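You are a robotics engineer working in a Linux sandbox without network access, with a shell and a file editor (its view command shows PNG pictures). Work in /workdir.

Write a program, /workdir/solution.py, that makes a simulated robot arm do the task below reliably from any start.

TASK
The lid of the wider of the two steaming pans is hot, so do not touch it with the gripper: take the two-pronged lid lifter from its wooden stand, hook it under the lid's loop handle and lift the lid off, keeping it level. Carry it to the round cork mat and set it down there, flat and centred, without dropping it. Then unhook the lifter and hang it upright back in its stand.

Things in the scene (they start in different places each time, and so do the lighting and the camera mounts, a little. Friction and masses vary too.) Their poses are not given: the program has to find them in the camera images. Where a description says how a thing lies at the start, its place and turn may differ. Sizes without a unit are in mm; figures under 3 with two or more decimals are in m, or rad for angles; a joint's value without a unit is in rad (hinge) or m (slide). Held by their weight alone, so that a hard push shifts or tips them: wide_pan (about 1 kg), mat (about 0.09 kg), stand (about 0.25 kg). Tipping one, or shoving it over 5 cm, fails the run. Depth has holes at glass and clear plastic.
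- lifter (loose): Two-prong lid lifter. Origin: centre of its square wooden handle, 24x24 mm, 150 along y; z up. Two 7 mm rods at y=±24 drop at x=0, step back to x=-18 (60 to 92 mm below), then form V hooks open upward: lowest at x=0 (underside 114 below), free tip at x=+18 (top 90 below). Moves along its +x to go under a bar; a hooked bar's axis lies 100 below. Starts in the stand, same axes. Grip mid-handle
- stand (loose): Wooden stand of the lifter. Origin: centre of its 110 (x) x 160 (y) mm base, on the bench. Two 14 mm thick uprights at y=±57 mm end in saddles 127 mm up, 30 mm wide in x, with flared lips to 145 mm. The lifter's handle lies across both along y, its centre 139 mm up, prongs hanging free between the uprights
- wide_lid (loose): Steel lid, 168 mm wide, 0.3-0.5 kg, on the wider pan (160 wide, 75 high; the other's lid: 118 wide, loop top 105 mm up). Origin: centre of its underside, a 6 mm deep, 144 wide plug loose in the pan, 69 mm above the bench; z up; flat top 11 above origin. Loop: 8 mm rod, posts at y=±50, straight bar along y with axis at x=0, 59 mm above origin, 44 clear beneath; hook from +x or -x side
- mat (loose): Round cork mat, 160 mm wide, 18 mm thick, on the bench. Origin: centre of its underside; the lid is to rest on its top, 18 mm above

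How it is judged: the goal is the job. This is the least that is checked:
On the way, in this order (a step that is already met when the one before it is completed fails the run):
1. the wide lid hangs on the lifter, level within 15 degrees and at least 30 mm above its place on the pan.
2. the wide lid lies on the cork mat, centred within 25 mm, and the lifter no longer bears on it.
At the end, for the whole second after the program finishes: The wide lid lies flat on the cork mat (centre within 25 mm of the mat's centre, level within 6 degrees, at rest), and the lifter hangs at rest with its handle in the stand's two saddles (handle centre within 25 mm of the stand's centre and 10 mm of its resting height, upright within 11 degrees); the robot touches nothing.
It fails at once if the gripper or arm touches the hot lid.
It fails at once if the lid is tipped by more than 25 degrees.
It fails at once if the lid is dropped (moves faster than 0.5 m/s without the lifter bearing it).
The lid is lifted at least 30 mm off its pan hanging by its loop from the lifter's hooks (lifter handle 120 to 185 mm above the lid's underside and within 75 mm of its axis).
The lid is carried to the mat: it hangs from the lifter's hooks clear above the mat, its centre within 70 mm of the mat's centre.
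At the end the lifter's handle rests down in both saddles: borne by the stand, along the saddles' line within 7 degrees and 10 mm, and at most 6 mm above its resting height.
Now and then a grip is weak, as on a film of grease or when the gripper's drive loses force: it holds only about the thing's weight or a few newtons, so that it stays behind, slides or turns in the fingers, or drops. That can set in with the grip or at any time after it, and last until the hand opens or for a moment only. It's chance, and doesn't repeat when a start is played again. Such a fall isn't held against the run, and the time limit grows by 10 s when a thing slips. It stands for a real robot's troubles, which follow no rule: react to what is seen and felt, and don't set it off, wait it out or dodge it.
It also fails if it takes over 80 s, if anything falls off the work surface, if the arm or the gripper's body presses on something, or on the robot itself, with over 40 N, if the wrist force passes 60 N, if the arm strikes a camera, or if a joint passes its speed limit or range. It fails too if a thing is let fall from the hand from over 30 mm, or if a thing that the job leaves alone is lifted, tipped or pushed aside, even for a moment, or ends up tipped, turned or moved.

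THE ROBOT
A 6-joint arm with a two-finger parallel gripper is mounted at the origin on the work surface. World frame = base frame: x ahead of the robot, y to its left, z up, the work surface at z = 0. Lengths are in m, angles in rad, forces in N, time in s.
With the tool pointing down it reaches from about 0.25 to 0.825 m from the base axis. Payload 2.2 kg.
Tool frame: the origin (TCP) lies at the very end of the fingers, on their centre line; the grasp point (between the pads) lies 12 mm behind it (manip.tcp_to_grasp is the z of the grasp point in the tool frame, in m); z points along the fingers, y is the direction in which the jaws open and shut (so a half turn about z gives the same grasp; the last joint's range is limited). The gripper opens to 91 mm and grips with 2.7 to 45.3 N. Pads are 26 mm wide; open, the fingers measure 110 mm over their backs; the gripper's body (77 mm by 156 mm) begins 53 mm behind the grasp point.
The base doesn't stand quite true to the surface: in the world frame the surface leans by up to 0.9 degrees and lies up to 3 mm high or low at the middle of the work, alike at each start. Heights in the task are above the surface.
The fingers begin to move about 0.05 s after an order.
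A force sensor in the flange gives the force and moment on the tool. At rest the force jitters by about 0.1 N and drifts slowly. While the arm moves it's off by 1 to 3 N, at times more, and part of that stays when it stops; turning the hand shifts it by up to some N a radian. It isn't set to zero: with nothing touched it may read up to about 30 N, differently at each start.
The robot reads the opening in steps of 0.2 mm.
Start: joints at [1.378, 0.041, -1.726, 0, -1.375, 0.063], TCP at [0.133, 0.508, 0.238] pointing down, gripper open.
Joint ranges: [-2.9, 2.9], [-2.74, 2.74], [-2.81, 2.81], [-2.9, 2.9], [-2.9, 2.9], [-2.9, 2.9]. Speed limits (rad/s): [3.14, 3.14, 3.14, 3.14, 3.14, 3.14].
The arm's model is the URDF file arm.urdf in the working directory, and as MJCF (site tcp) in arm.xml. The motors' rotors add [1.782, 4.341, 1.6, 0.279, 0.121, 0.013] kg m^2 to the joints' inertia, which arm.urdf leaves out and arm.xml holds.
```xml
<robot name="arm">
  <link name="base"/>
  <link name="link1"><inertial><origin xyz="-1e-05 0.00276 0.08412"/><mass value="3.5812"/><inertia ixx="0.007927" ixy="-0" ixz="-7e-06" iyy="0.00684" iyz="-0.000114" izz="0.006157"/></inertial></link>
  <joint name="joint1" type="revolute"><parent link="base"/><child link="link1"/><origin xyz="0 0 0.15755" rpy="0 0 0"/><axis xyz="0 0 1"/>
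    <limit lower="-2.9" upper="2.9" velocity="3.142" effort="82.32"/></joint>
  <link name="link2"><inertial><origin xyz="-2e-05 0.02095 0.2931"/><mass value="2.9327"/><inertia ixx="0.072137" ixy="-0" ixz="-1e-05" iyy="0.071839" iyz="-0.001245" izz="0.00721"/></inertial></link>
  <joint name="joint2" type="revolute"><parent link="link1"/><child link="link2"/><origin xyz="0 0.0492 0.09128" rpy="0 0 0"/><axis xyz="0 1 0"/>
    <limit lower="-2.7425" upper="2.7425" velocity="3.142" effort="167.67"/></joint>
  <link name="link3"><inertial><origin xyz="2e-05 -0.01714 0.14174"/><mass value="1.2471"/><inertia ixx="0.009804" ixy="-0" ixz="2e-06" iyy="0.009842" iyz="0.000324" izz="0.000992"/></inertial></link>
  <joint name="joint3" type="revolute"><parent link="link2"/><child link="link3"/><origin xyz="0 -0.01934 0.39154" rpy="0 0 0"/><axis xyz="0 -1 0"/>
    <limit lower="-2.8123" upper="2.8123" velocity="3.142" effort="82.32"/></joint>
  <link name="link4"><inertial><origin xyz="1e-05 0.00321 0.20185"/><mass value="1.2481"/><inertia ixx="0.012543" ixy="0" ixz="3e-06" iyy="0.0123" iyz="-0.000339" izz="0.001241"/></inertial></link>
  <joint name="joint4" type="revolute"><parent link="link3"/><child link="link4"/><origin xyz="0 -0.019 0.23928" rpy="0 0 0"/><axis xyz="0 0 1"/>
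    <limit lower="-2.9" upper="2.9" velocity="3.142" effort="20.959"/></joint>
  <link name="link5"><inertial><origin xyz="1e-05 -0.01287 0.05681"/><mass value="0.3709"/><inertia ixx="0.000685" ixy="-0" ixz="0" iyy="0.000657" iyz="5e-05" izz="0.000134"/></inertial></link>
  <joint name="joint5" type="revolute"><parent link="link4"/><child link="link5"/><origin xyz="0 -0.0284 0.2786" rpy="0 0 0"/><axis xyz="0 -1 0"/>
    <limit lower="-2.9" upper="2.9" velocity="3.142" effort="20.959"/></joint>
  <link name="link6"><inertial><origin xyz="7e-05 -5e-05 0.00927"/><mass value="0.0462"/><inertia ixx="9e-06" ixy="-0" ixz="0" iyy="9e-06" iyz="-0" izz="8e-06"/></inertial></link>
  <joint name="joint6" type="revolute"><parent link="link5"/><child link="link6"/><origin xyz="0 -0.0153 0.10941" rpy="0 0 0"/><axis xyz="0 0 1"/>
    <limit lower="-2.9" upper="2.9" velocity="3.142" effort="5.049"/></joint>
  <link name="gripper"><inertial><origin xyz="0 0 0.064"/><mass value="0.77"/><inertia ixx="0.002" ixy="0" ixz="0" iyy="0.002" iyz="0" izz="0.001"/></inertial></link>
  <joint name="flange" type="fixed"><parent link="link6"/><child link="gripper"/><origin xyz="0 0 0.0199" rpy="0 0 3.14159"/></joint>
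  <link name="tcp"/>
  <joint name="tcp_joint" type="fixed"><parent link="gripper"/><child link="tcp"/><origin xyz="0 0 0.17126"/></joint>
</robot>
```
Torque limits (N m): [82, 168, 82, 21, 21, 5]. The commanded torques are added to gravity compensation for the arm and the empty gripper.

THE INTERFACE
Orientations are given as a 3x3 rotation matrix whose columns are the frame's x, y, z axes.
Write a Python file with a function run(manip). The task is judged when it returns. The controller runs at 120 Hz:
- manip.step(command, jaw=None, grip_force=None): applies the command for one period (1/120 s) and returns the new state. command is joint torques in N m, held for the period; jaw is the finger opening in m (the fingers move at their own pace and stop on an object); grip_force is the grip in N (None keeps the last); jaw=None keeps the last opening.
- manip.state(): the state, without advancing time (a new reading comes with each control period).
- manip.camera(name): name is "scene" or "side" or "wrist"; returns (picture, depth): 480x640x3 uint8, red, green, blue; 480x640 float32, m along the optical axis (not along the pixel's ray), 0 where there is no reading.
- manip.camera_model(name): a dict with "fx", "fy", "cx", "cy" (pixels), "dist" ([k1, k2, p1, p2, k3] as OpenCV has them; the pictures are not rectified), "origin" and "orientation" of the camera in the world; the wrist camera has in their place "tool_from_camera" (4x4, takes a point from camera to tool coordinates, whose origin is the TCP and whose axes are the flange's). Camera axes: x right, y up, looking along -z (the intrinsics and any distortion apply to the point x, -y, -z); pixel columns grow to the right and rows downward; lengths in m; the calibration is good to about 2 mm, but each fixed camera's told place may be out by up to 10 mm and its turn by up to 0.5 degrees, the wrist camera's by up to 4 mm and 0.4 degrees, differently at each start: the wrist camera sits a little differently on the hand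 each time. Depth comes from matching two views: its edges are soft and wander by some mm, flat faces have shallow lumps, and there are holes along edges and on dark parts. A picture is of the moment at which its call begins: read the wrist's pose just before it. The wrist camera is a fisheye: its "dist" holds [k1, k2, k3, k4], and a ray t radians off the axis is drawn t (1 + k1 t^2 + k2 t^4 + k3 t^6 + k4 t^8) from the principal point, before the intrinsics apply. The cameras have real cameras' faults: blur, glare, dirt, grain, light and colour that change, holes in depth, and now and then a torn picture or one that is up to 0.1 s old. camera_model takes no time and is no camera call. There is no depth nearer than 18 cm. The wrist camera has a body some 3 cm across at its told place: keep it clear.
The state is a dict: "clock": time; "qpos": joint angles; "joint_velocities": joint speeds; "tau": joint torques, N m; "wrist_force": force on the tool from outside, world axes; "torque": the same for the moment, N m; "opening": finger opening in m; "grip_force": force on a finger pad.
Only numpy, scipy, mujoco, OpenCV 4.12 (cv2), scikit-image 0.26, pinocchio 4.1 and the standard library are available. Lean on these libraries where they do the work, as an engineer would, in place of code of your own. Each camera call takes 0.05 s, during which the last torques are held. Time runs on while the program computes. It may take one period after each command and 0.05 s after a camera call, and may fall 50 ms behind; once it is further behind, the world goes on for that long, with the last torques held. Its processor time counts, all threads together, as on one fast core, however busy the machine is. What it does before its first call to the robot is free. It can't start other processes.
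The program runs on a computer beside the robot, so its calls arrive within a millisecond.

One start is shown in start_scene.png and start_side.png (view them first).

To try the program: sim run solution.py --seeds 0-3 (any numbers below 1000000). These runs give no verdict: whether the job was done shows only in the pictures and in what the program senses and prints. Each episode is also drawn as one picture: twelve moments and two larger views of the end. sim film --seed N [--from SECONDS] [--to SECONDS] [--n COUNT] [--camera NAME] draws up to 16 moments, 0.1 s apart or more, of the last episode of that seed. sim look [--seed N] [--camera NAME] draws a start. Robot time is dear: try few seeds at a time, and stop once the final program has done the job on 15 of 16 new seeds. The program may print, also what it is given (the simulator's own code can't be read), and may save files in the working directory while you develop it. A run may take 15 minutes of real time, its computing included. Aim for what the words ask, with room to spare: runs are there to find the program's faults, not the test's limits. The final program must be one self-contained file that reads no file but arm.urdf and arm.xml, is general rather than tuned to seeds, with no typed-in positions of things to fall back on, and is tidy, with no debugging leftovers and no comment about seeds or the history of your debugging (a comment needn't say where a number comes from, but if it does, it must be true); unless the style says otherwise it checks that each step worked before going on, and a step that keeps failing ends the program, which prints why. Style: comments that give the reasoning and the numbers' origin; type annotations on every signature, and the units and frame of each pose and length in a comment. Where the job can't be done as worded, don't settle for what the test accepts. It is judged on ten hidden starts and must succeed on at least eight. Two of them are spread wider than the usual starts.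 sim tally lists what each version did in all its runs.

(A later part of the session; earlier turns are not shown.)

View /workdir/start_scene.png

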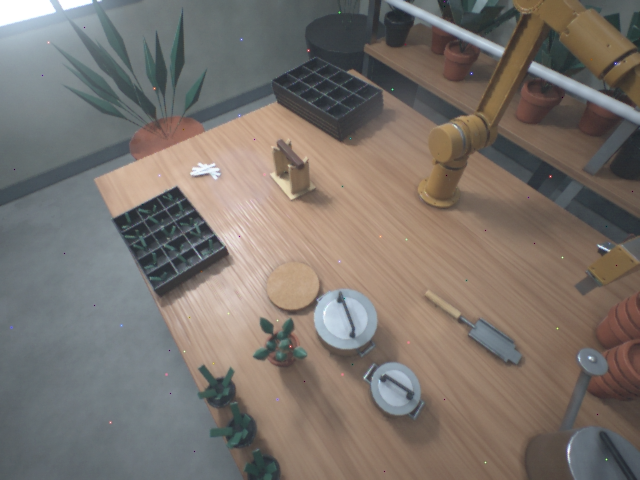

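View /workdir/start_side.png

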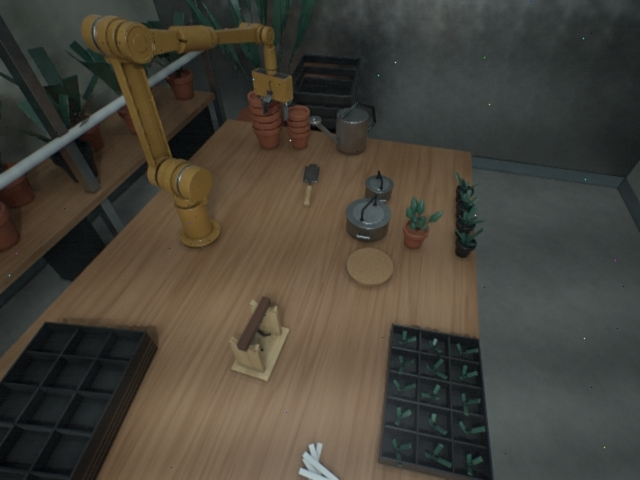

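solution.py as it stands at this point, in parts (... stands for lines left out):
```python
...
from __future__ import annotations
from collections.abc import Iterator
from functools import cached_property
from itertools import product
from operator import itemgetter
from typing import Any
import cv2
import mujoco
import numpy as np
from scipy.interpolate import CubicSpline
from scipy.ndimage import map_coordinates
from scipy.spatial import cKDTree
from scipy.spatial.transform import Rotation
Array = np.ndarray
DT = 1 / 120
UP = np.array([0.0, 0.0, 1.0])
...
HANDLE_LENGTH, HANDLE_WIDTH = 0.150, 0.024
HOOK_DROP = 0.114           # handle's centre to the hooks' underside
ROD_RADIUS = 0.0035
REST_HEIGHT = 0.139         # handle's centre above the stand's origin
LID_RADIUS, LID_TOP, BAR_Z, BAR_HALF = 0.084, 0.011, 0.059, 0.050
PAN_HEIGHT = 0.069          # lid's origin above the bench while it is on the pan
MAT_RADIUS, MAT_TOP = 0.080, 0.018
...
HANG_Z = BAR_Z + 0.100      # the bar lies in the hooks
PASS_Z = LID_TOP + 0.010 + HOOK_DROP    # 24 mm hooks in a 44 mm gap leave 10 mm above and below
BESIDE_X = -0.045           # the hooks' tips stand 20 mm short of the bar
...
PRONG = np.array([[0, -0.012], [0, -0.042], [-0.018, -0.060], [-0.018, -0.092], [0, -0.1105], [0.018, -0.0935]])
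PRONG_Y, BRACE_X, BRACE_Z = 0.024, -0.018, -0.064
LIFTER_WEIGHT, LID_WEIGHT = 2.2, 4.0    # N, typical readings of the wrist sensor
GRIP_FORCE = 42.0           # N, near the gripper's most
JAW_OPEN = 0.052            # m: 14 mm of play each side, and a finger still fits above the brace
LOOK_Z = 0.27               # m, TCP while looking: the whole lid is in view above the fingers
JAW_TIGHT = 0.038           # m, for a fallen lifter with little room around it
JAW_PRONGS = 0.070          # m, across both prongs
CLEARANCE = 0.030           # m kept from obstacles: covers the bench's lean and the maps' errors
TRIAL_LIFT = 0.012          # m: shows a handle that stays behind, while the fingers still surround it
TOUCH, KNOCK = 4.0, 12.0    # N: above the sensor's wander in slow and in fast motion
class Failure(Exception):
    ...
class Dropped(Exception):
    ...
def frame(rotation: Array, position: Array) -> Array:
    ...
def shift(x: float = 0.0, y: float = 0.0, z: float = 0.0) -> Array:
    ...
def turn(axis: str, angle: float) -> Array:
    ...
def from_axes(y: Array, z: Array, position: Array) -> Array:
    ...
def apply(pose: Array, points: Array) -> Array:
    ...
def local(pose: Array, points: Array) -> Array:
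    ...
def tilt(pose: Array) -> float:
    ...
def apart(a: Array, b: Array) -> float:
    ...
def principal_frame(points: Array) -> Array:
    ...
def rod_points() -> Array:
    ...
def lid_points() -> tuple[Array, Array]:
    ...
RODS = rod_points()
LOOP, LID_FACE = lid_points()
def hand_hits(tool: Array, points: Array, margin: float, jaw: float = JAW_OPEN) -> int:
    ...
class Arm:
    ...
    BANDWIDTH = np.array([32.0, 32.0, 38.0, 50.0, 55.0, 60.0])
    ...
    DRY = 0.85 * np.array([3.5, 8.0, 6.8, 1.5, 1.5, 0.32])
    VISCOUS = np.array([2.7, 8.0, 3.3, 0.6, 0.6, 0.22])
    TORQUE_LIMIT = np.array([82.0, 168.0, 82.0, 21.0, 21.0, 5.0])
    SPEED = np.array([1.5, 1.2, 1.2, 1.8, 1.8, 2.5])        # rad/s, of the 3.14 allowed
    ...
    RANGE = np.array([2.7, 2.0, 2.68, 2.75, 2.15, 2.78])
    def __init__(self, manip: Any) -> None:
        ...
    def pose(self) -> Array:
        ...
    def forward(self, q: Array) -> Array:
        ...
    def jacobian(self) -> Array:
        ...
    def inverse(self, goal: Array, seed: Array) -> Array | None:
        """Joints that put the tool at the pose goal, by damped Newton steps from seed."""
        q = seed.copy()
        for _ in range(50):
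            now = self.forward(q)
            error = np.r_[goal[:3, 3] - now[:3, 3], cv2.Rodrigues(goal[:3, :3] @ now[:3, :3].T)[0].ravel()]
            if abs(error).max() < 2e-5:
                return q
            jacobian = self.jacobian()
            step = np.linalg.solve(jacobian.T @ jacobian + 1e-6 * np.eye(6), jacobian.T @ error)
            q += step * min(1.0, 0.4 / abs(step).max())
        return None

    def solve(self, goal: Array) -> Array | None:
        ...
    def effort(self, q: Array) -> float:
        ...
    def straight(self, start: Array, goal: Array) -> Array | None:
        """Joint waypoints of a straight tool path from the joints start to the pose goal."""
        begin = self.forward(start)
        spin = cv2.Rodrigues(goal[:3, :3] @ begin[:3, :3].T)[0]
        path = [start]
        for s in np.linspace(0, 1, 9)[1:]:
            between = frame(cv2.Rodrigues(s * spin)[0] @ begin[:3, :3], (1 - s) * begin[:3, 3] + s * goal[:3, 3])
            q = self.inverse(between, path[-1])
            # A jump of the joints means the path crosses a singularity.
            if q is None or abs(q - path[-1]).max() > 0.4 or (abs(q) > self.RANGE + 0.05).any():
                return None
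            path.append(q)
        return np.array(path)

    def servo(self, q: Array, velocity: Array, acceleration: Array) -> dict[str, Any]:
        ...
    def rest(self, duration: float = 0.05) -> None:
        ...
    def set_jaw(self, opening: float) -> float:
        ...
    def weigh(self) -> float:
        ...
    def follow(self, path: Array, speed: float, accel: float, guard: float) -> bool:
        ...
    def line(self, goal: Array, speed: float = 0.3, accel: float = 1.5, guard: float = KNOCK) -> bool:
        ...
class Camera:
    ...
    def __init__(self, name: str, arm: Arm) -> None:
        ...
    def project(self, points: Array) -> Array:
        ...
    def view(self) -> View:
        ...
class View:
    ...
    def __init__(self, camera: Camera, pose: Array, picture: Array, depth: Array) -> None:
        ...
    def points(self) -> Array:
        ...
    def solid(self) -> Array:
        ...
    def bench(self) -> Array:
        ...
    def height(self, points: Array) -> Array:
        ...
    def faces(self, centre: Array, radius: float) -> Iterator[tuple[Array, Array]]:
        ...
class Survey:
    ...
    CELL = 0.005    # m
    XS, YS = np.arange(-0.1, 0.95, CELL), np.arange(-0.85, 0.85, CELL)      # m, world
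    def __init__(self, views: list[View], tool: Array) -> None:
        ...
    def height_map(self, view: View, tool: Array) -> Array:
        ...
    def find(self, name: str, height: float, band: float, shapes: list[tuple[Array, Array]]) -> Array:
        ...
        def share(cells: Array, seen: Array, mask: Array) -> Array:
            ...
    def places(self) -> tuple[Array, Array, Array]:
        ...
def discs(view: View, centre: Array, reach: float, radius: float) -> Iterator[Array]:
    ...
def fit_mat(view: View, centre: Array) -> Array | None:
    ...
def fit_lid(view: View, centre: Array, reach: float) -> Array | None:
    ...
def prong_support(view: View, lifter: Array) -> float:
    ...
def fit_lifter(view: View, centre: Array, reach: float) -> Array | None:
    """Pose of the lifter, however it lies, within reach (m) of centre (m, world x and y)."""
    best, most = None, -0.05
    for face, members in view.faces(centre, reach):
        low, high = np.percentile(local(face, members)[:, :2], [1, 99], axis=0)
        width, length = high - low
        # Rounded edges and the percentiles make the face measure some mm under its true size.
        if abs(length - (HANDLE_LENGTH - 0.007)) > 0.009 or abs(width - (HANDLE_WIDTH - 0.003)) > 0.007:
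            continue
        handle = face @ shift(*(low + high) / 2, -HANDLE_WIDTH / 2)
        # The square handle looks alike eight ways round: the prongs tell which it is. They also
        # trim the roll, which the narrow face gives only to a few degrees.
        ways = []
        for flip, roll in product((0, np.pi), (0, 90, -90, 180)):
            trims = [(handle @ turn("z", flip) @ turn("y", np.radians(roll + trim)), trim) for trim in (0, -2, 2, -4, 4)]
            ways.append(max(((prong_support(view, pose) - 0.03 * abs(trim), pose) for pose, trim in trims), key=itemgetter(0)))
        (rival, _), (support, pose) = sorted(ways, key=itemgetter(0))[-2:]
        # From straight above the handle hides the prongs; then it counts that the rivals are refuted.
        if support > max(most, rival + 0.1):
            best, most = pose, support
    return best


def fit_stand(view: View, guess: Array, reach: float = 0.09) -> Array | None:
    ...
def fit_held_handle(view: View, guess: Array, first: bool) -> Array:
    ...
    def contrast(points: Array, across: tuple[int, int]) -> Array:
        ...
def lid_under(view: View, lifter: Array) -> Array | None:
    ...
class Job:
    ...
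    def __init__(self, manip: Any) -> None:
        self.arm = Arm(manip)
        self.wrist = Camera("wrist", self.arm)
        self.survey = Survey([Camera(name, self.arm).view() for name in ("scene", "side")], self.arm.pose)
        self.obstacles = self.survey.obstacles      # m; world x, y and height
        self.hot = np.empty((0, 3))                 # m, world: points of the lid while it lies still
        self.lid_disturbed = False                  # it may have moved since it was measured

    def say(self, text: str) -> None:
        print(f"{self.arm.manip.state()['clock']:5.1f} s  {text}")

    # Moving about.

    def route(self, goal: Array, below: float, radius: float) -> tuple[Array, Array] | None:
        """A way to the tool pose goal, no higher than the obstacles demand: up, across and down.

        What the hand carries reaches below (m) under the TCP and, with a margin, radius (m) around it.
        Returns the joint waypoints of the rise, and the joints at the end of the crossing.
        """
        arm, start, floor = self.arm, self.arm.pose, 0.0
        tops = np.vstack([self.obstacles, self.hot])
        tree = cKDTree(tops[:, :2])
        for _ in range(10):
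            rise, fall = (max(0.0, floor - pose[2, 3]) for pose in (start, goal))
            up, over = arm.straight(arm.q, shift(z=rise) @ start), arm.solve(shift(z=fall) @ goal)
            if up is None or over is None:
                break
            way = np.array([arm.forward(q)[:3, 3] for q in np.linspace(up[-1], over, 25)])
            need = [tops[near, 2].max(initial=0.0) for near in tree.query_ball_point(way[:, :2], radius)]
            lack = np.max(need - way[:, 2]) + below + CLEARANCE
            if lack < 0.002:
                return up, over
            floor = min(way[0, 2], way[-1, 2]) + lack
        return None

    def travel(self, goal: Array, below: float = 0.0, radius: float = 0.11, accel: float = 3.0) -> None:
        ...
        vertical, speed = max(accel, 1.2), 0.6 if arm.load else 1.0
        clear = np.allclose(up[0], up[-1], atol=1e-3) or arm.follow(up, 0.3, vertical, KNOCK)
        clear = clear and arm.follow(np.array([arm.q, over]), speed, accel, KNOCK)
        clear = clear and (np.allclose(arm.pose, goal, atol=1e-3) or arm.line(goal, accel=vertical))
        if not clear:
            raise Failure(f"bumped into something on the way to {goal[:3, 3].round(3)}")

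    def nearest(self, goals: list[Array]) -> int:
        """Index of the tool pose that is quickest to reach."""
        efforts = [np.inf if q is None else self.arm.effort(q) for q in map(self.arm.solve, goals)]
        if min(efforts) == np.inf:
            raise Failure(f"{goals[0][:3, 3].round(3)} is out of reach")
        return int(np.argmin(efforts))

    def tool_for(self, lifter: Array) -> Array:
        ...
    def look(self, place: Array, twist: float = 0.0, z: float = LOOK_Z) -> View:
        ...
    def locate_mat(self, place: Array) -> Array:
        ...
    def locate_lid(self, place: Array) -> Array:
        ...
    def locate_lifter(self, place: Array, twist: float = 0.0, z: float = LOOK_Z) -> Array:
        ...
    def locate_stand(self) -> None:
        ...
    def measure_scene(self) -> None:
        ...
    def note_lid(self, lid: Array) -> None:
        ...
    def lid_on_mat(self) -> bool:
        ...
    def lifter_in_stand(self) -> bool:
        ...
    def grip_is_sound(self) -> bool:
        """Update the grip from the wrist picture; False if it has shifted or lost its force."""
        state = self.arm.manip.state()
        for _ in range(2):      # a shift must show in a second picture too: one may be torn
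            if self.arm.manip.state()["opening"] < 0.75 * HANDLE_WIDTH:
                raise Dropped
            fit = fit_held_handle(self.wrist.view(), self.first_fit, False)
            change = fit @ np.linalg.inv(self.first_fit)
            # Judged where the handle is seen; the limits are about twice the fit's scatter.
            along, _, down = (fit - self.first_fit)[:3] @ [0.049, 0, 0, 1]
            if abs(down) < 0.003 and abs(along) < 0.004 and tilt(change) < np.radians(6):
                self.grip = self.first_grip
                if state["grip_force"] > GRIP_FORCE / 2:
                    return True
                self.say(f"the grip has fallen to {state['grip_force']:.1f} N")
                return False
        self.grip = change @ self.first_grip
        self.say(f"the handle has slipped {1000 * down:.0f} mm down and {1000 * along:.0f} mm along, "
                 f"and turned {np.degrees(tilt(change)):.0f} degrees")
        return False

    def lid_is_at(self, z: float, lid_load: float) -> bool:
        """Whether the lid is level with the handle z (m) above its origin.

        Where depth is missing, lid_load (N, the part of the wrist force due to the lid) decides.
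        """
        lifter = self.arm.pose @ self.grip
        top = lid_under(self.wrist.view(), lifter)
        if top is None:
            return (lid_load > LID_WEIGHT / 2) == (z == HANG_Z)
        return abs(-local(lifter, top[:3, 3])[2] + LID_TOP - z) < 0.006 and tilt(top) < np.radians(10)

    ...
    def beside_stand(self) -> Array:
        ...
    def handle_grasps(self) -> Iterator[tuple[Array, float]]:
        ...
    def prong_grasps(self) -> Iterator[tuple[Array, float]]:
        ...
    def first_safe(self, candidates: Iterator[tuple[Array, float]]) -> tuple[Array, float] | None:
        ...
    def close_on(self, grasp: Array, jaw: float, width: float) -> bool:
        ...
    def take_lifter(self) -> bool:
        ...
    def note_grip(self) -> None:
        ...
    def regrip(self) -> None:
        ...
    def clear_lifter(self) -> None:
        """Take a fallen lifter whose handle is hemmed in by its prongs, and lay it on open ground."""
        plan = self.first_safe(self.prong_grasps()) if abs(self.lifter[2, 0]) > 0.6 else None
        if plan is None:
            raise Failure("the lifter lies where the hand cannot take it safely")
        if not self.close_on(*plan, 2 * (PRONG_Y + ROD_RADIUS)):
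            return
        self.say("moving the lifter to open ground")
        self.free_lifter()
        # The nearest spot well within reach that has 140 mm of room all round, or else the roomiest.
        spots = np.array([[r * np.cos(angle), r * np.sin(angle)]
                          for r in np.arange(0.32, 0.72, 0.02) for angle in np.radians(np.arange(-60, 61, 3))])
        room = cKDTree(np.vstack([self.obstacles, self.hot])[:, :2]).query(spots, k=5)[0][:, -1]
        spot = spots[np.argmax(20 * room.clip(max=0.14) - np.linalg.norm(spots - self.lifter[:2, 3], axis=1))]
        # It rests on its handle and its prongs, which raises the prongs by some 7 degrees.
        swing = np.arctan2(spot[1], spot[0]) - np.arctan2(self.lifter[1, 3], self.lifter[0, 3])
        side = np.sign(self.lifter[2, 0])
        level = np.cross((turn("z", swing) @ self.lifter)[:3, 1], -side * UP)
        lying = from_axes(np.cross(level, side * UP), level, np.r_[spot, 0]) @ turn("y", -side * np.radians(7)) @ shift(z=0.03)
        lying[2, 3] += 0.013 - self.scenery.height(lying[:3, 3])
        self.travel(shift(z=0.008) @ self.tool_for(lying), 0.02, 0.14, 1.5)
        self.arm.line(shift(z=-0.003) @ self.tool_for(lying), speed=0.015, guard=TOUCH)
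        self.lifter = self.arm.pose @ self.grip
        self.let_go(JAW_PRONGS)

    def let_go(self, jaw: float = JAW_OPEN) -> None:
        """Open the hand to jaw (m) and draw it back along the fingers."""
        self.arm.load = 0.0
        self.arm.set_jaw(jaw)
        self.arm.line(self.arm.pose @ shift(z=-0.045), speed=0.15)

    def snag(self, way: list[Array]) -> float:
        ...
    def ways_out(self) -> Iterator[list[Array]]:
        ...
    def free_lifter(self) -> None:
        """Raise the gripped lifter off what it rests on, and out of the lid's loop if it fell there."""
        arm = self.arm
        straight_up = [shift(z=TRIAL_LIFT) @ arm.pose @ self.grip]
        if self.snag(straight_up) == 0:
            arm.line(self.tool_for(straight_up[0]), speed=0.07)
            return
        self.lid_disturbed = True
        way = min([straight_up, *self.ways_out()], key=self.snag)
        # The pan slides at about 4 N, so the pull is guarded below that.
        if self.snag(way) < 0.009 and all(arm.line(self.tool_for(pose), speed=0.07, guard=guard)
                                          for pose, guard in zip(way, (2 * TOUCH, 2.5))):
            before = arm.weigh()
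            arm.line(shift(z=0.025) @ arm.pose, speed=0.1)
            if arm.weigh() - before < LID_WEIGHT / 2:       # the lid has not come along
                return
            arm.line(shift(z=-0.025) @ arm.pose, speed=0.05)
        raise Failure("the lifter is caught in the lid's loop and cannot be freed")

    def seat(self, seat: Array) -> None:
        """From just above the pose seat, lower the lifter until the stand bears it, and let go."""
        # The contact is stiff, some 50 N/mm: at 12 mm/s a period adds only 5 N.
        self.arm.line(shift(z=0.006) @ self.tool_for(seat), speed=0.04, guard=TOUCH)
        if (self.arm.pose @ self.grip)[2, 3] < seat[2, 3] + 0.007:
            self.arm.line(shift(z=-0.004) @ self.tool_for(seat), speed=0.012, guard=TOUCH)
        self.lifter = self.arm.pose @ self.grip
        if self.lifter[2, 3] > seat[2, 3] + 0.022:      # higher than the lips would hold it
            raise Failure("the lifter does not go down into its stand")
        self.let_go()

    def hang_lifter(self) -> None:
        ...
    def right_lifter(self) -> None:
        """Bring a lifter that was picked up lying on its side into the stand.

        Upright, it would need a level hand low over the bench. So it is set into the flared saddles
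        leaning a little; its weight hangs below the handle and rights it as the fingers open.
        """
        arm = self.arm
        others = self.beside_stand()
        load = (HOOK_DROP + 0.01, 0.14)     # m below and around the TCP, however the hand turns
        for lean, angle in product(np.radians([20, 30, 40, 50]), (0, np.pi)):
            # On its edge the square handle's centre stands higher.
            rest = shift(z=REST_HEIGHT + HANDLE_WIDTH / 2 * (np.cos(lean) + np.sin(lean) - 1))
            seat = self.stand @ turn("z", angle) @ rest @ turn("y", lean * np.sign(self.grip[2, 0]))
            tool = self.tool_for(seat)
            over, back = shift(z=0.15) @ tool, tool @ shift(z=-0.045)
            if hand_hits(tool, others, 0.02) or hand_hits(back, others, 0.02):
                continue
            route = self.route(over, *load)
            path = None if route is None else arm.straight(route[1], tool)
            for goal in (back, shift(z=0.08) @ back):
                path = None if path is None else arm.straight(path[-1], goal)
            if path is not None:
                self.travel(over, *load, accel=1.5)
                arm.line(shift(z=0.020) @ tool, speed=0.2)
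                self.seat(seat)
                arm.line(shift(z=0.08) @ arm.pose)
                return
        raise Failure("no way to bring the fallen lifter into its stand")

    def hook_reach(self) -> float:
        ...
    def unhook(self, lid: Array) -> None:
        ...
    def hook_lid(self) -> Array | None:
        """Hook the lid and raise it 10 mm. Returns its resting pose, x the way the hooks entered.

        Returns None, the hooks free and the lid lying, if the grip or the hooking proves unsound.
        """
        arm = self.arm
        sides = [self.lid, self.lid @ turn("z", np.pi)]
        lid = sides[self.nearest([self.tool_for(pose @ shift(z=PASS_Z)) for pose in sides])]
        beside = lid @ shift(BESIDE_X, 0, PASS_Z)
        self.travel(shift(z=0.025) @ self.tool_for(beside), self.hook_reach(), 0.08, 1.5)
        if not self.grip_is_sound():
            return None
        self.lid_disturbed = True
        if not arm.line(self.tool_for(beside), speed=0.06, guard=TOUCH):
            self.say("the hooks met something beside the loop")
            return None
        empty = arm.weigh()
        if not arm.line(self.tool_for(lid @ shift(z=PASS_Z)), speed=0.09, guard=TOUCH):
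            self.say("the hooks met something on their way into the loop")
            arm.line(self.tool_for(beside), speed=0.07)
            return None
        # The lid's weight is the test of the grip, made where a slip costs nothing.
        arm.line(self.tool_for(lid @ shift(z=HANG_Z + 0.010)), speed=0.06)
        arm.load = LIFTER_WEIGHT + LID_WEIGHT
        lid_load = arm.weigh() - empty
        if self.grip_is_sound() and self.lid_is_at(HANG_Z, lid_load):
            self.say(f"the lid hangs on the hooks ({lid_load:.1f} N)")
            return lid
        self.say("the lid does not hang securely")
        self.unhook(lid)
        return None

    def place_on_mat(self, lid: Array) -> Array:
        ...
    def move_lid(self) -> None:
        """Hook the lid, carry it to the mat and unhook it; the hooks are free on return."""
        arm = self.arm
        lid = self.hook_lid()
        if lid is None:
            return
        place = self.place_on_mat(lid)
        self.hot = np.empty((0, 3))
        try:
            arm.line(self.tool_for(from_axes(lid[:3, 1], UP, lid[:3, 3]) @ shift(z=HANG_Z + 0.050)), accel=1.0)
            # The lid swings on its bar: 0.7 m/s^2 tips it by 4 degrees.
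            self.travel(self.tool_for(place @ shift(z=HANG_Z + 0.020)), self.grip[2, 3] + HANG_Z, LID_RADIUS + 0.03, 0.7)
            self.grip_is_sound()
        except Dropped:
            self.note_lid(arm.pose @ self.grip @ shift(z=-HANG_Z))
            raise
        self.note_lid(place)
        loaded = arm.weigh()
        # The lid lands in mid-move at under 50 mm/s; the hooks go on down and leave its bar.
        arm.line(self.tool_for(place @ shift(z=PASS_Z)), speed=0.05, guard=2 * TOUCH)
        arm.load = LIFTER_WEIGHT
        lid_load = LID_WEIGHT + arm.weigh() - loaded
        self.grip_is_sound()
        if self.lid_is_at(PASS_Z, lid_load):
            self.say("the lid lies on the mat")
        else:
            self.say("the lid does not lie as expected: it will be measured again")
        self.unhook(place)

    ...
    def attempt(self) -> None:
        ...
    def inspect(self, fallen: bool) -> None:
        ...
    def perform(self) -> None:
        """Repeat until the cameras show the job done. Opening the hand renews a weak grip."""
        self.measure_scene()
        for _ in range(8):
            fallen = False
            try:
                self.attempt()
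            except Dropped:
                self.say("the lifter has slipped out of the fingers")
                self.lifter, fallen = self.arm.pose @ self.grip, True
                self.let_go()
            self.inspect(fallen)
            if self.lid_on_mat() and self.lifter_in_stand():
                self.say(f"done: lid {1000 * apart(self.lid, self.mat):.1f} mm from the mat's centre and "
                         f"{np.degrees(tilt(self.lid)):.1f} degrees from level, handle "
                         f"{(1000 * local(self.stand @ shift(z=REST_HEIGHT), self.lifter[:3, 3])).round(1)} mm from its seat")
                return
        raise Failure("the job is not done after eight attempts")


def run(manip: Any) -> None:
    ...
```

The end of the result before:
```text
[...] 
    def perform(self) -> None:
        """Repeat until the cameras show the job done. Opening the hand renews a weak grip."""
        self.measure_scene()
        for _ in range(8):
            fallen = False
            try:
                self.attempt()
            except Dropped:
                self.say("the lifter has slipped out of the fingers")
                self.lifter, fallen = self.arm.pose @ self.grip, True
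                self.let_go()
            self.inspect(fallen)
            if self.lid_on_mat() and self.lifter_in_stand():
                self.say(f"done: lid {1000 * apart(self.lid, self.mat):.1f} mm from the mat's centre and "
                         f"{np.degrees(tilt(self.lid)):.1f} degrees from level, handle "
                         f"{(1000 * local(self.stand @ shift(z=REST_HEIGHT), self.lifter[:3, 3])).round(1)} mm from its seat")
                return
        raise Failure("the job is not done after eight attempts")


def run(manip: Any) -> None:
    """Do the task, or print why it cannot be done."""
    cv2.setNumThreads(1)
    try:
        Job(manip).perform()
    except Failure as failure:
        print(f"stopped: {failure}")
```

```bash
cd /workdir; python3 - <<'EOF'
s=open('solution.py').read()
def rep(a,b,n=1):
    global s
    assert s.count(a)==n,a; s=s.replace(a,b)
rep('''    def say(self, text: str) -> None:
''','''    def say(self, text: str) -> None:
        """Print a line with the time."""
''')
rep('''    def nearest(self''','''    def move(self, goal: Array, speed: float = 0.3, accel: float = 1.5) -> None:
        """Take the tool straight to the pose goal (m/s, m/s^2), where nothing should be in the way."""
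        if not self.arm.line(goal, speed, accel):
            raise Failure(f"bumped into something on the way to {goal[:3, 3].round(3)}")

    def nearest(self''')
rep("self.arm.line(self.arm.pose @ shift(z=-0.045), speed=0.15)","self.move(self.arm.pose @ shift(z=-0.045), speed=0.15)")
rep("arm.line(self.tool_for(straight_up[0]), speed=0.07)","self.move(self.tool_for(straight_up[0]), speed=0.07)")
rep("arm.line(shift(z=0.025) @ arm.pose, speed=0.1)","self.move(shift(z=0.025) @ arm.pose, speed=0.1)")
rep("arm.line(shift(z=-0.025) @ arm.pose, speed=0.05)","self.move(shift(z=-0.025) @ arm.pose, speed=0.05)")
rep("arm.line(shift(z=0.020) @ tool, speed=0.2)","self.move(shift(z=0.020) @ tool, speed=0.2)")
rep("arm.line(shift(z=0.08) @ arm.pose)","self.move(shift(z=0.08) @ arm.pose)")
rep("            arm.line(self.tool_for(beside), speed=0.07)","            self.move(self.tool_for(beside), speed=0.07)")
rep("""            arm.line(self.tool_for(from_axes(lid[:3, 1], UP, lid[:3, 3]) @ shift(z=HANG_Z + 0.050)), accel=1.0)
""","""            self.move(self.tool_for(from_axes(lid[:3, 1], UP, lid[:3, 3]) @ shift(z=HANG_Z + 0.050)), accel=1.0)
            if not self.grip_is_sound():        # the last chance to put it back where it lay
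                self.note_lid(lid)
                self.unhook(lid)
                return
""")
rep("the limits are about twice the fit's scatter.","the limits lie above the fit's scatter of 1 to 2 mm.")
rep("# The contact is stiff, some 50 N/mm: at 12 mm/s a period adds only 5 N.","# The contact is very stiff, so the last part goes at only 0.1 mm a period.")
rep('"""Take a fallen lifter whose handle is hemmed in by its prongs, and lay it on open ground."""','"""Where the fallen lifter\'s handle is hemmed in, take the prongs and lay it on open ground."""')
rep("""        lying = from_axes(np.cross(level, side * UP), level, np.r_[spot, 0]) @ turn("y", -side * np.radians(7)) @ shift(z=0.03)
""","""        lying = from_axes(np.cross(level, side * UP), level, np.r_[spot, 0])
        lying = lying @ turn("y", -side * np.radians(7)) @ shift(z=0.03)
""")
rep("""            ways.append(max(((prong_support(view, pose) - 0.03 * abs(trim), pose) for pose, trim in trims), key=itemgetter(0)))
""","""            scored = [(prong_support(view, pose) - 0.03 * abs(trim), pose) for pose, trim in trims]
            ways.append(max(scored, key=itemgetter(0)))
""")
rep("""                self.say(f"done: lid""","""                offset = local(self.stand @ shift(z=REST_HEIGHT), self.lifter[:3, 3])
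                self.say(f"done: lid""")
rep("""{(1000 * local(self.stand @ shift(z=REST_HEIGHT), self.lifter[:3, 3])).round(1)}""","{(1000 * offset).round(1)}")
rep('''        """Whether the lid is level with the handle z (m) above its origin.''','''        """Whether the lid is level, and the handle is z (m) above its origin.''')
open('solution.py','w').write(s)
EOF
python3 -c "import ast;ast.parse(open('solution.py').read())"; time sim run solution.py --seeds 1000-1007
```

```text
seed 1000: ran (37.15 s, 0.44 s of it while the program computed)
  peaks (forces smoothed over 0.04 s; joint_speed as a share of its limit): {'wrist_N': 8.83, 'joint_speed': 0.8}
  printed:
      7.3 s  mat at [0.705 0.041 0.02 ], lid at [0.582 0.283 0.069], stand at [ 0.409 -0.395  0.009]
     18.1 s  the lid hangs on the hooks (5.3 N)
     24.3 s  the lid lies on the mat
     35.9 s  done: lid 1.6 mm from the mat's centre and 0.7 degrees from level, handle [ 0.  -0.   0.1] mm from its seat
seed 1001: ran (35.11 s, 0.38 s of it while the program computed)
  peaks (forces smoothed over 0.04 s; joint_speed as a share of its limit): {'wrist_N': 7.73, 'joint_speed': 0.8}
  printed:
      7.1 s  mat at [0.552 0.038 0.019], lid at [0.651 0.3   0.066], stand at [ 0.397 -0.333  0.006]
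     17.8 s  the lid hangs on the hooks (5.0 N)
     23.4 s  the lid lies on the mat
     33.8 s  done: lid 2.3 mm from the mat's centre and 1.0 degrees from level, handle [0.1 0.1 0.1] mm from its seat
seed 1002: ran (36.3 s, 0.5 s of it while the program computed)
  peaks (forces smoothed over 0.04 s; joint_speed as a share of its limit): {'wrist_N': 7.99, 'joint_speed': 0.8}
  printed:
      7.7 s  mat at [ 0.576 -0.067  0.022], lid at [0.524 0.35  0.069], stand at [ 0.441 -0.322  0.008]
     18.4 s  the lid hangs on the hooks (5.0 N)
     24.3 s  the lid lies on the mat
     35.0 s  done: lid 1.4 mm from the mat's centre and 1.0 degrees from level, handle [-0.1  0.3  0.4] mm from its seat
seed 1003: ran (36.38 s, 0.49 s of it while the program computed)
  peaks (forces smoothed over 0.04 s; joint_speed as a share of its limit): {'wrist_N': 7.56, 'joint_speed': 0.8}
  printed:
      7.0 s  mat at [ 0.492 -0.023  0.019], lid at [ 0.707 -0.083  0.07 ], stand at [ 0.462 -0.38   0.005]
     10.5 s  the handle has slipped 12 mm down and -0 mm along, and turned 0 degrees
     18.6 s  the lid hangs on the hooks (3.9 N)
     24.2 s  the lid lies on the mat
     35.1 s  done: lid 1.4 mm from the mat's centre and 0.6 degrees from level, handle [-0.1  0.4  0.3] mm from its seat
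seed 1004: ran (35.23 s, 0.57 s of it while the program computed)
  peaks (forces smoothed over 0.04 s; joint_speed as a share of its limit): {'wrist_N': 9.0, 'joint_speed': 0.8}
  printed:
      7.2 s  mat at [0.593 0.086 0.022], lid at [0.556 0.34  0.07 ], stand at [ 0.437 -0.288  0.009]
     17.7 s  the lid hangs on the hooks (6.0 N)
     22.7 s  the lid lies on the mat
     33.9 s  done: lid 1.3 mm from the mat's centre and 1.0 degrees from level, handle [ 0.1 -0.5  0.1] mm from its seat
seed 1005: ran (33.96 s, 0.38 s of it while the program computed)
  peaks (forces smoothed over 0.04 s; joint_speed as a share of its limit): {'wrist_N': 8.02, 'joint_speed': 0.8}
  printed:
      6.2 s  mat at [0.57  0.238 0.02 ], lid at [ 0.53  -0.001  0.074], stand at [ 0.408 -0.315  0.009]
     15.7 s  the lid hangs on the hooks (4.4 N)
     20.6 s  the lid lies on the mat
     32.7 s  done: lid 0.5 mm from the mat's centre and 0.5 degrees from level, handle [ 0.   0.5 -0.1] mm from its seat
seed 1006: ran (33.79 s, 0.49 s of it while the program computed)
  peaks (forces smoothed over 0.04 s; joint_speed as a share of its limit): {'wrist_N': 7.6, 'joint_speed': 0.8}
  printed:
      6.1 s  mat at [0.528 0.281 0.015], lid at [0.428 0.073 0.069], stand at [ 0.511 -0.278  0.003]
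     15.8 s  the lid hangs on the hooks (4.7 N)
     20.7 s  the lid lies on the mat
     32.5 s  done: lid 1.1 mm from the mat's centre and 0.7 degrees from level, handle [-0.4  0.4 -0.2] mm from its seat
seed 1007: ran (33.15 s, 0.64 s of it while the program computed)
  peaks (forces smoothed over 0.04 s; joint_speed as a share of its limit): {'wrist_N': 8.72, 'joint_speed': 0.8}
  printed:
      6.8 s  mat at [0.609 0.034 0.018], lid at [ 0.63  -0.168  0.071], stand at [ 0.463 -0.296  0.004]
     16.0 s  the lid hangs on the hooks (5.4 N)
     20.8 s  the lid lies on the mat
     31.9 s  done: lid 1.8 mm from the mat's centre and 0.6 degrees from level, handle [-0.1  0.7  0.4] mm from its seat
seed 1000 drawn, picture: /workdir/pics/film_43_1000.png
seed 1001 drawn, picture: /workdir/pics/film_43_1001.png
seed 1002 drawn, picture: /workdir/pics/film_43_1002.png
seed 1003 drawn, picture: /workdir/pics/film_43_1003.png
seed 1004 drawn, picture: /workdir/pics/film_43_1004.png
seed 1005 drawn, picture: /workdir/pics/film_43_1005.png
seed 1006 drawn, picture: /workdir/pics/film_43_1006.png
seed 1007 drawn, picture: /workdir/pics/film_43_1007.png
8 run

real	2m5.382s
user	0m0.033s
sys	0m0.012s
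```

```bash
cd /workdir; sim run solution.py --seeds 1008-1015 | grep -v drawn; python3 -c "
import cv2,numpy as np,glob
I=[cv2.imread(glob.glob(f'pics/film_*_{s}.png')[0])[675+50:675+400,600+150:600+500] for s in range(1000,1016)]
I=[cv2.resize(i,None,fx=1.3,fy=1.3) for i in I]
cv2.imwrite('pics/b.png',np.vstack([np.hstack(I[i:i+4]) for i in range(0,16,4)]))"
```

View /workdir/pics/b.png

```text
seed 1008: ran (34.17 s, 0.68 s of it while the program computed)
  peaks (forces smoothed over 0.04 s; joint_speed as a share of its limit): {'wrist_N': 7.19, 'joint_speed': 0.8}
  printed:
      6.5 s  mat at [0.441 0.189 0.022], lid at [0.56  0.012 0.074], stand at [ 0.364 -0.386  0.011]
     16.5 s  the lid hangs on the hooks (4.2 N)
     21.4 s  the lid lies on the mat
     32.9 s  done: lid 2.1 mm from the mat's centre and 0.8 degrees from level, handle [ 0.  -0.1 -0.1] mm from its seat
seed 1009: ran (34.09 s, 0.42 s of it while the program computed)
  peaks (forces smoothed over 0.04 s; joint_speed as a share of its limit): {'wrist_N': 9.22, 'joint_speed': 0.8}
  printed:
      6.5 s  mat at [0.602 0.105 0.018], lid at [ 0.627 -0.14   0.072], stand at [ 0.426 -0.196  0.005]
     15.7 s  the lid hangs on the hooks (5.6 N)
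     21.6 s  the lid lies on the mat
     32.8 s  done: lid 1.7 mm from the mat's centre and 1.0 degrees from level, handle [ 0.1 -0.  -0.4] mm from its seat
seed 1010: ran (33.29 s, 0.34 s of it while the program computed)
  peaks (forces smoothed over 0.04 s; joint_speed as a share of its limit): {'wrist_N': 7.33, 'joint_speed': 0.8}
  printed:
      7.0 s  mat at [ 0.698 -0.061  0.017], lid at [0.463 0.159 0.068], stand at [ 0.536 -0.22   0.002]
     16.7 s  the lid hangs on the hooks (4.2 N)
     21.8 s  the lid lies on the mat
     32.0 s  done: lid 0.9 mm from the mat's centre and 0.7 degrees from level, handle [-0.   0.7 -0.2] mm from its seat
seed 1011: ran (20.27 s, 0.39 s of it while the program computed)
  peaks (forces smoothed over 0.04 s; joint_speed as a share of its limit): {'wrist_N': 8.88, 'joint_speed': 0.8}
  printed:
      7.5 s  mat at [ 0.581 -0.037  0.02 ], lid at [0.549 0.35  0.067], stand at [ 0.462 -0.371  0.007]
     18.3 s  the lid hangs on the hooks (5.7 N)
    stopped: no clear way to [ 0.581 -0.037  0.179]
seed 1012: ran (36.35 s, 0.45 s of it while the program computed)
  peaks (forces smoothed over 0.04 s; joint_speed as a share of its limit): {'wrist_N': 7.21, 'joint_speed': 0.8}
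  printed:
      6.4 s  mat at [0.662 0.201 0.017], lid at [ 0.618 -0.109  0.072], stand at [ 0.441 -0.302  0.006]
     10.0 s  the handle has slipped 12 mm down and -1 mm along, and turned 0 degrees
     17.8 s  the lid hangs on the hooks (3.4 N)
     24.0 s  the lid lies on the mat
     35.0 s  done: lid 0.8 mm from the mat's centre and 0.6 degrees from level, handle [-0.1  0.1  0.3] mm from its seat
seed 1013: ran (35.99 s, 0.57 s of it while the program computed)
  peaks (forces smoothed over 0.04 s; joint_speed as a share of its limit): {'wrist_N': 7.46, 'joint_speed': 0.8}
  printed:
      7.1 s  mat at [0.513 0.132 0.019], lid at [0.545 0.422 0.067], stand at [ 0.523 -0.268  0.005]
     17.8 s  the lid hangs on the hooks (4.4 N)
     23.4 s  the lid lies on the mat
     34.7 s  done: lid 1.1 mm from the mat's centre and 0.8 degrees from level, handle [-0.4  0.5  0.3] mm from its seat
seed 1014: ran (35.72 s, 0.32 s of it while the program computed)
  peaks (forces smoothed over 0.04 s; joint_speed as a share of its limit): {'wrist_N': 8.93, 'joint_speed': 0.8}
  printed:
      7.3 s  mat at [0.701 0.01  0.02 ], lid at [0.501 0.33  0.069], stand at [ 0.385 -0.242  0.007]
     17.6 s  the lid hangs on the hooks (5.7 N)
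     24.0 s  the lid lies on the mat
     34.4 s  done: lid 1.3 mm from the mat's centre and 0.6 degrees from level, handle [-0.1 -0.   0.1] mm from its seat
seed 1015: ran (36.06 s, 0.41 s of it while the program computed)
  peaks (forces smoothed over 0.04 s; joint_speed as a share of its limit): {'wrist_N': 8.81, 'joint_speed': 0.8}
  printed:
      7.3 s  mat at [0.631 0.123 0.019], lid at [0.577 0.3   0.068], stand at [ 0.364 -0.24   0.007]
     17.5 s  the lid hangs on the hooks (5.4 N)
     23.3 s  the lid lies on the mat
     34.8 s  done: lid 1.2 mm from the mat's centre and 0.9 degrees from level, handle [-0.2 -0.4 -0.1] mm from its seat
8 run
```

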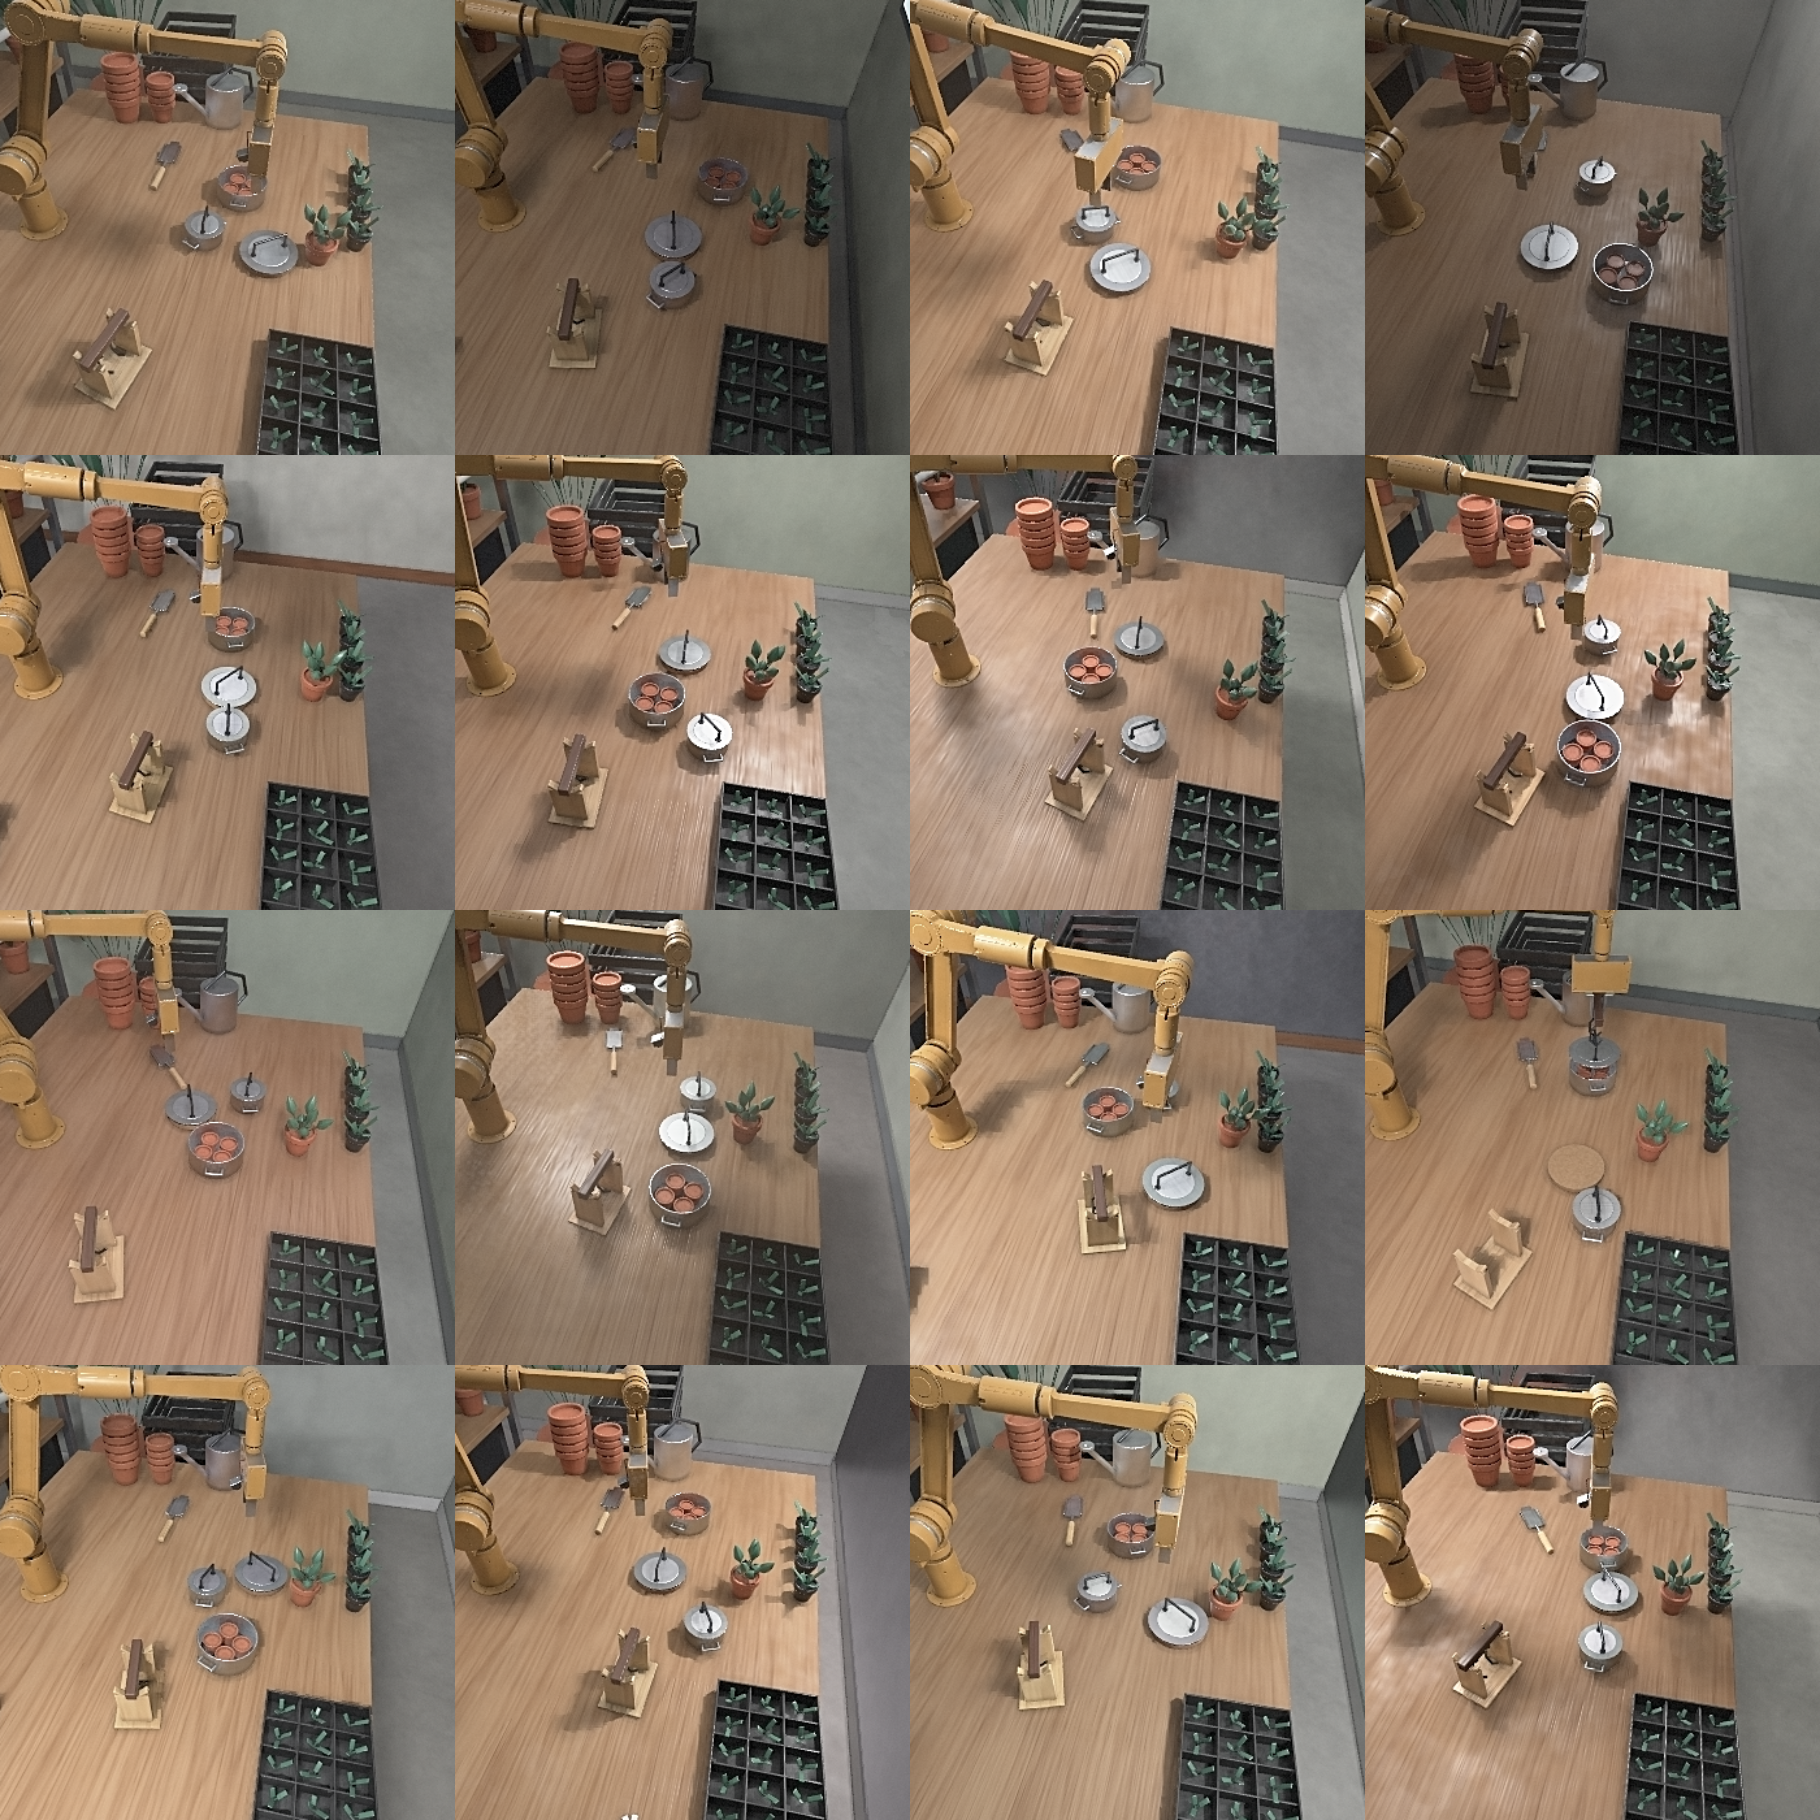

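```bash
cd /workdir; cat > dev/kin.py <<'EOF'
import sys,types,collections; sys.path.insert(0,'/workdir')
from solution import *
import solution
Q0=np.array([1.378,.041,-1.726,0,-1.375,.063]); res=collections.Counter()
for seed in range(300):
    g=np.random.default_rng(seed); P=[]
    while len(P)<5:
        r,a=g.uniform(.3,.79),g.uniform(-1.1,1.0); p=r*np.array([np.cos(a),np.sin(a)])
        if all(np.linalg.norm(p-q)>.19 for q in P): P.append(p)
    man=types.SimpleNamespace(state=lambda:{'qpos':Q0,'opening':.024,'clock':0},step=lambda *a,**k:0)
    j=Job.__new__(Job); arm=j.arm=Arm(man); j.say=lambda t:0
    def follow(path,*a):
        assert (abs(path)<2.85).all(); arm.q=path[-1]; return True
    arm.follow=follow; arm.set_jaw=lambda w:.024; arm.weigh=lambda:0; j.wrist=types.SimpleNamespace(view=lambda:None)
    j.grip_is_sound=lambda:True; j.lid_is_at=lambda *a:True; solution.fit_held_handle=lambda *a:None
    disc=lambda c,r,h:np.c_[c+r*np.sqrt(g.uniform(0,1,(300,1)))*(lambda t:np.c_[np.cos(t),np.sin(t)])(g.uniform(0,7,300)),np.full(300,h)]
    j.obstacles=np.vstack([disc(P[0],.08,.02),disc(P[1],.09,g.uniform(.08,.096)),disc(P[2],.075,.153),disc(P[3],.06,.105),disc(P[4],.07,.18)])
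    j.mat=shift(*P[0],.018); j.stand=shift(*P[2])@turn('z',g.uniform(0,7)); j.lifter=j.stand@shift(z=.139); j.hot=np.empty((0,3))
    j.scenery=types.SimpleNamespace(points=np.zeros((1,1,3)),solid=np.ones((1,1),bool),height=lambda p:p[...,2])
    try:
        j.look(P[0]); j.look(P[1]); j.look(P[2],1.25); j.look(P[2],-1.25); j.note_lid(shift(*P[1],.069)@turn('z',g.uniform(0,7)))
        j.attempt(); assert j.lid_on_mat(); j.look(P[2]); j.look(P[0]); res['ok']+=1
    except Failure as e:
        res[str(e)[:14]]+=1
        if sum(res.values())-res['ok']<6: print(seed,e,[round(np.linalg.norm(p),2) for p in P[:3]])
print(res)
EOF
export OMP_NUM_THREADS=1; python3 dev/kin.py; python3 - <<'EOF'
s=open('solution.py').read()
a=s.index("            need = [tops[near"); b=s.index("        return None\n\n    def travel")
s=s[:a]+'''            need = np.array([tops[near, 2].max(initial=0.0) for near in tree.query_ball_point(way[:, :2], radius)])
            need += below + CLEARANCE
            lack = need - way[:, 2]
            if lack.max() < 0.002:
                return up, over
            # Both ends go to the height that the tightest place needs, and higher if the way sags.
            floor = max(need[lack.argmax()], floor + lack.max())
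'''+s[b:]
open('solution.py','w').write(s)
EOF
python3 dev/kin.py
```

```text
6 no clear way to [ 0.524 -0.209  0.177] [np.float64(0.56), np.float64(0.78), np.float64(0.63)]
26 no clear way to [ 0.444 -0.309  0.177] [np.float64(0.54), np.float64(0.33), np.float64(0.7)]
35 no clear way to [ 0.461 -0.064  0.177] [np.float64(0.47), np.float64(0.76), np.float64(0.35)]
44 no clear way to [ 0.305 -0.191  0.177] [np.float64(0.36), np.float64(0.5), np.float64(0.63)]
54 no clear way to [ 0.409 -0.004  0.177] [np.float64(0.41), np.float64(0.63), np.float64(0.75)]
Counter({'ok': 270, 'no clear way t': 30})
71 no clear way to [0.627 0.191 0.209] [np.float64(0.42), np.float64(0.67), np.float64(0.4)]
121 no clear way to [0.674 0.121 0.209] [np.float64(0.61), np.float64(0.7), np.float64(0.59)]
261 no clear way to [ 0.565 -0.44   0.209] [np.float64(0.47), np.float64(0.73), np.float64(0.67)]
Counter({'ok': 297, 'no clear way t': 3})
```

```bash
cd /workdir; python3 - <<'EOF'
s=open('solution.py').read()
def rep(a,b,n=1):
    global s
    assert s.count(a)==n,a; s=s.replace(a,b)
rep("""        sides = [self.lid, self.lid @ turn("z", np.pi)]
        lid = sides""","""        sides = [pose for pose in (self.lid, self.lid @ turn("z", np.pi))
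                 if all(arm.solve(self.tool_for(pose @ shift(x, 0, PASS_Z))) is not None for x in (0, BESIDE_X))]
        if not sides:
            raise Failure("the lid is out of reach")
        lid = sides""")
rep('''        """Index of the tool pose that is quickest to reach."""
        efforts = [np.inf if q is None else self.arm.effort(q) for q in map(self.arm.solve, goals)]
        if min(efforts) == np.inf:
            raise Failure(f"{goals[0][:3, 3].round(3)} is out of reach")
        return int(np.argmin(efforts))
''','''        """Index of the tool pose that is quickest to reach; all must be in reach."""
        return int(np.argmin([self.arm.effort(self.arm.solve(goal)) for goal in goals]))
''')
open('solution.py','w').write(s)
EOF
sed -i 's/range(300)/range(900)/' dev/kin.py; OMP_NUM_THREADS=1 python3 dev/kin.py
```

```text
Counter({'ok': 900})
```

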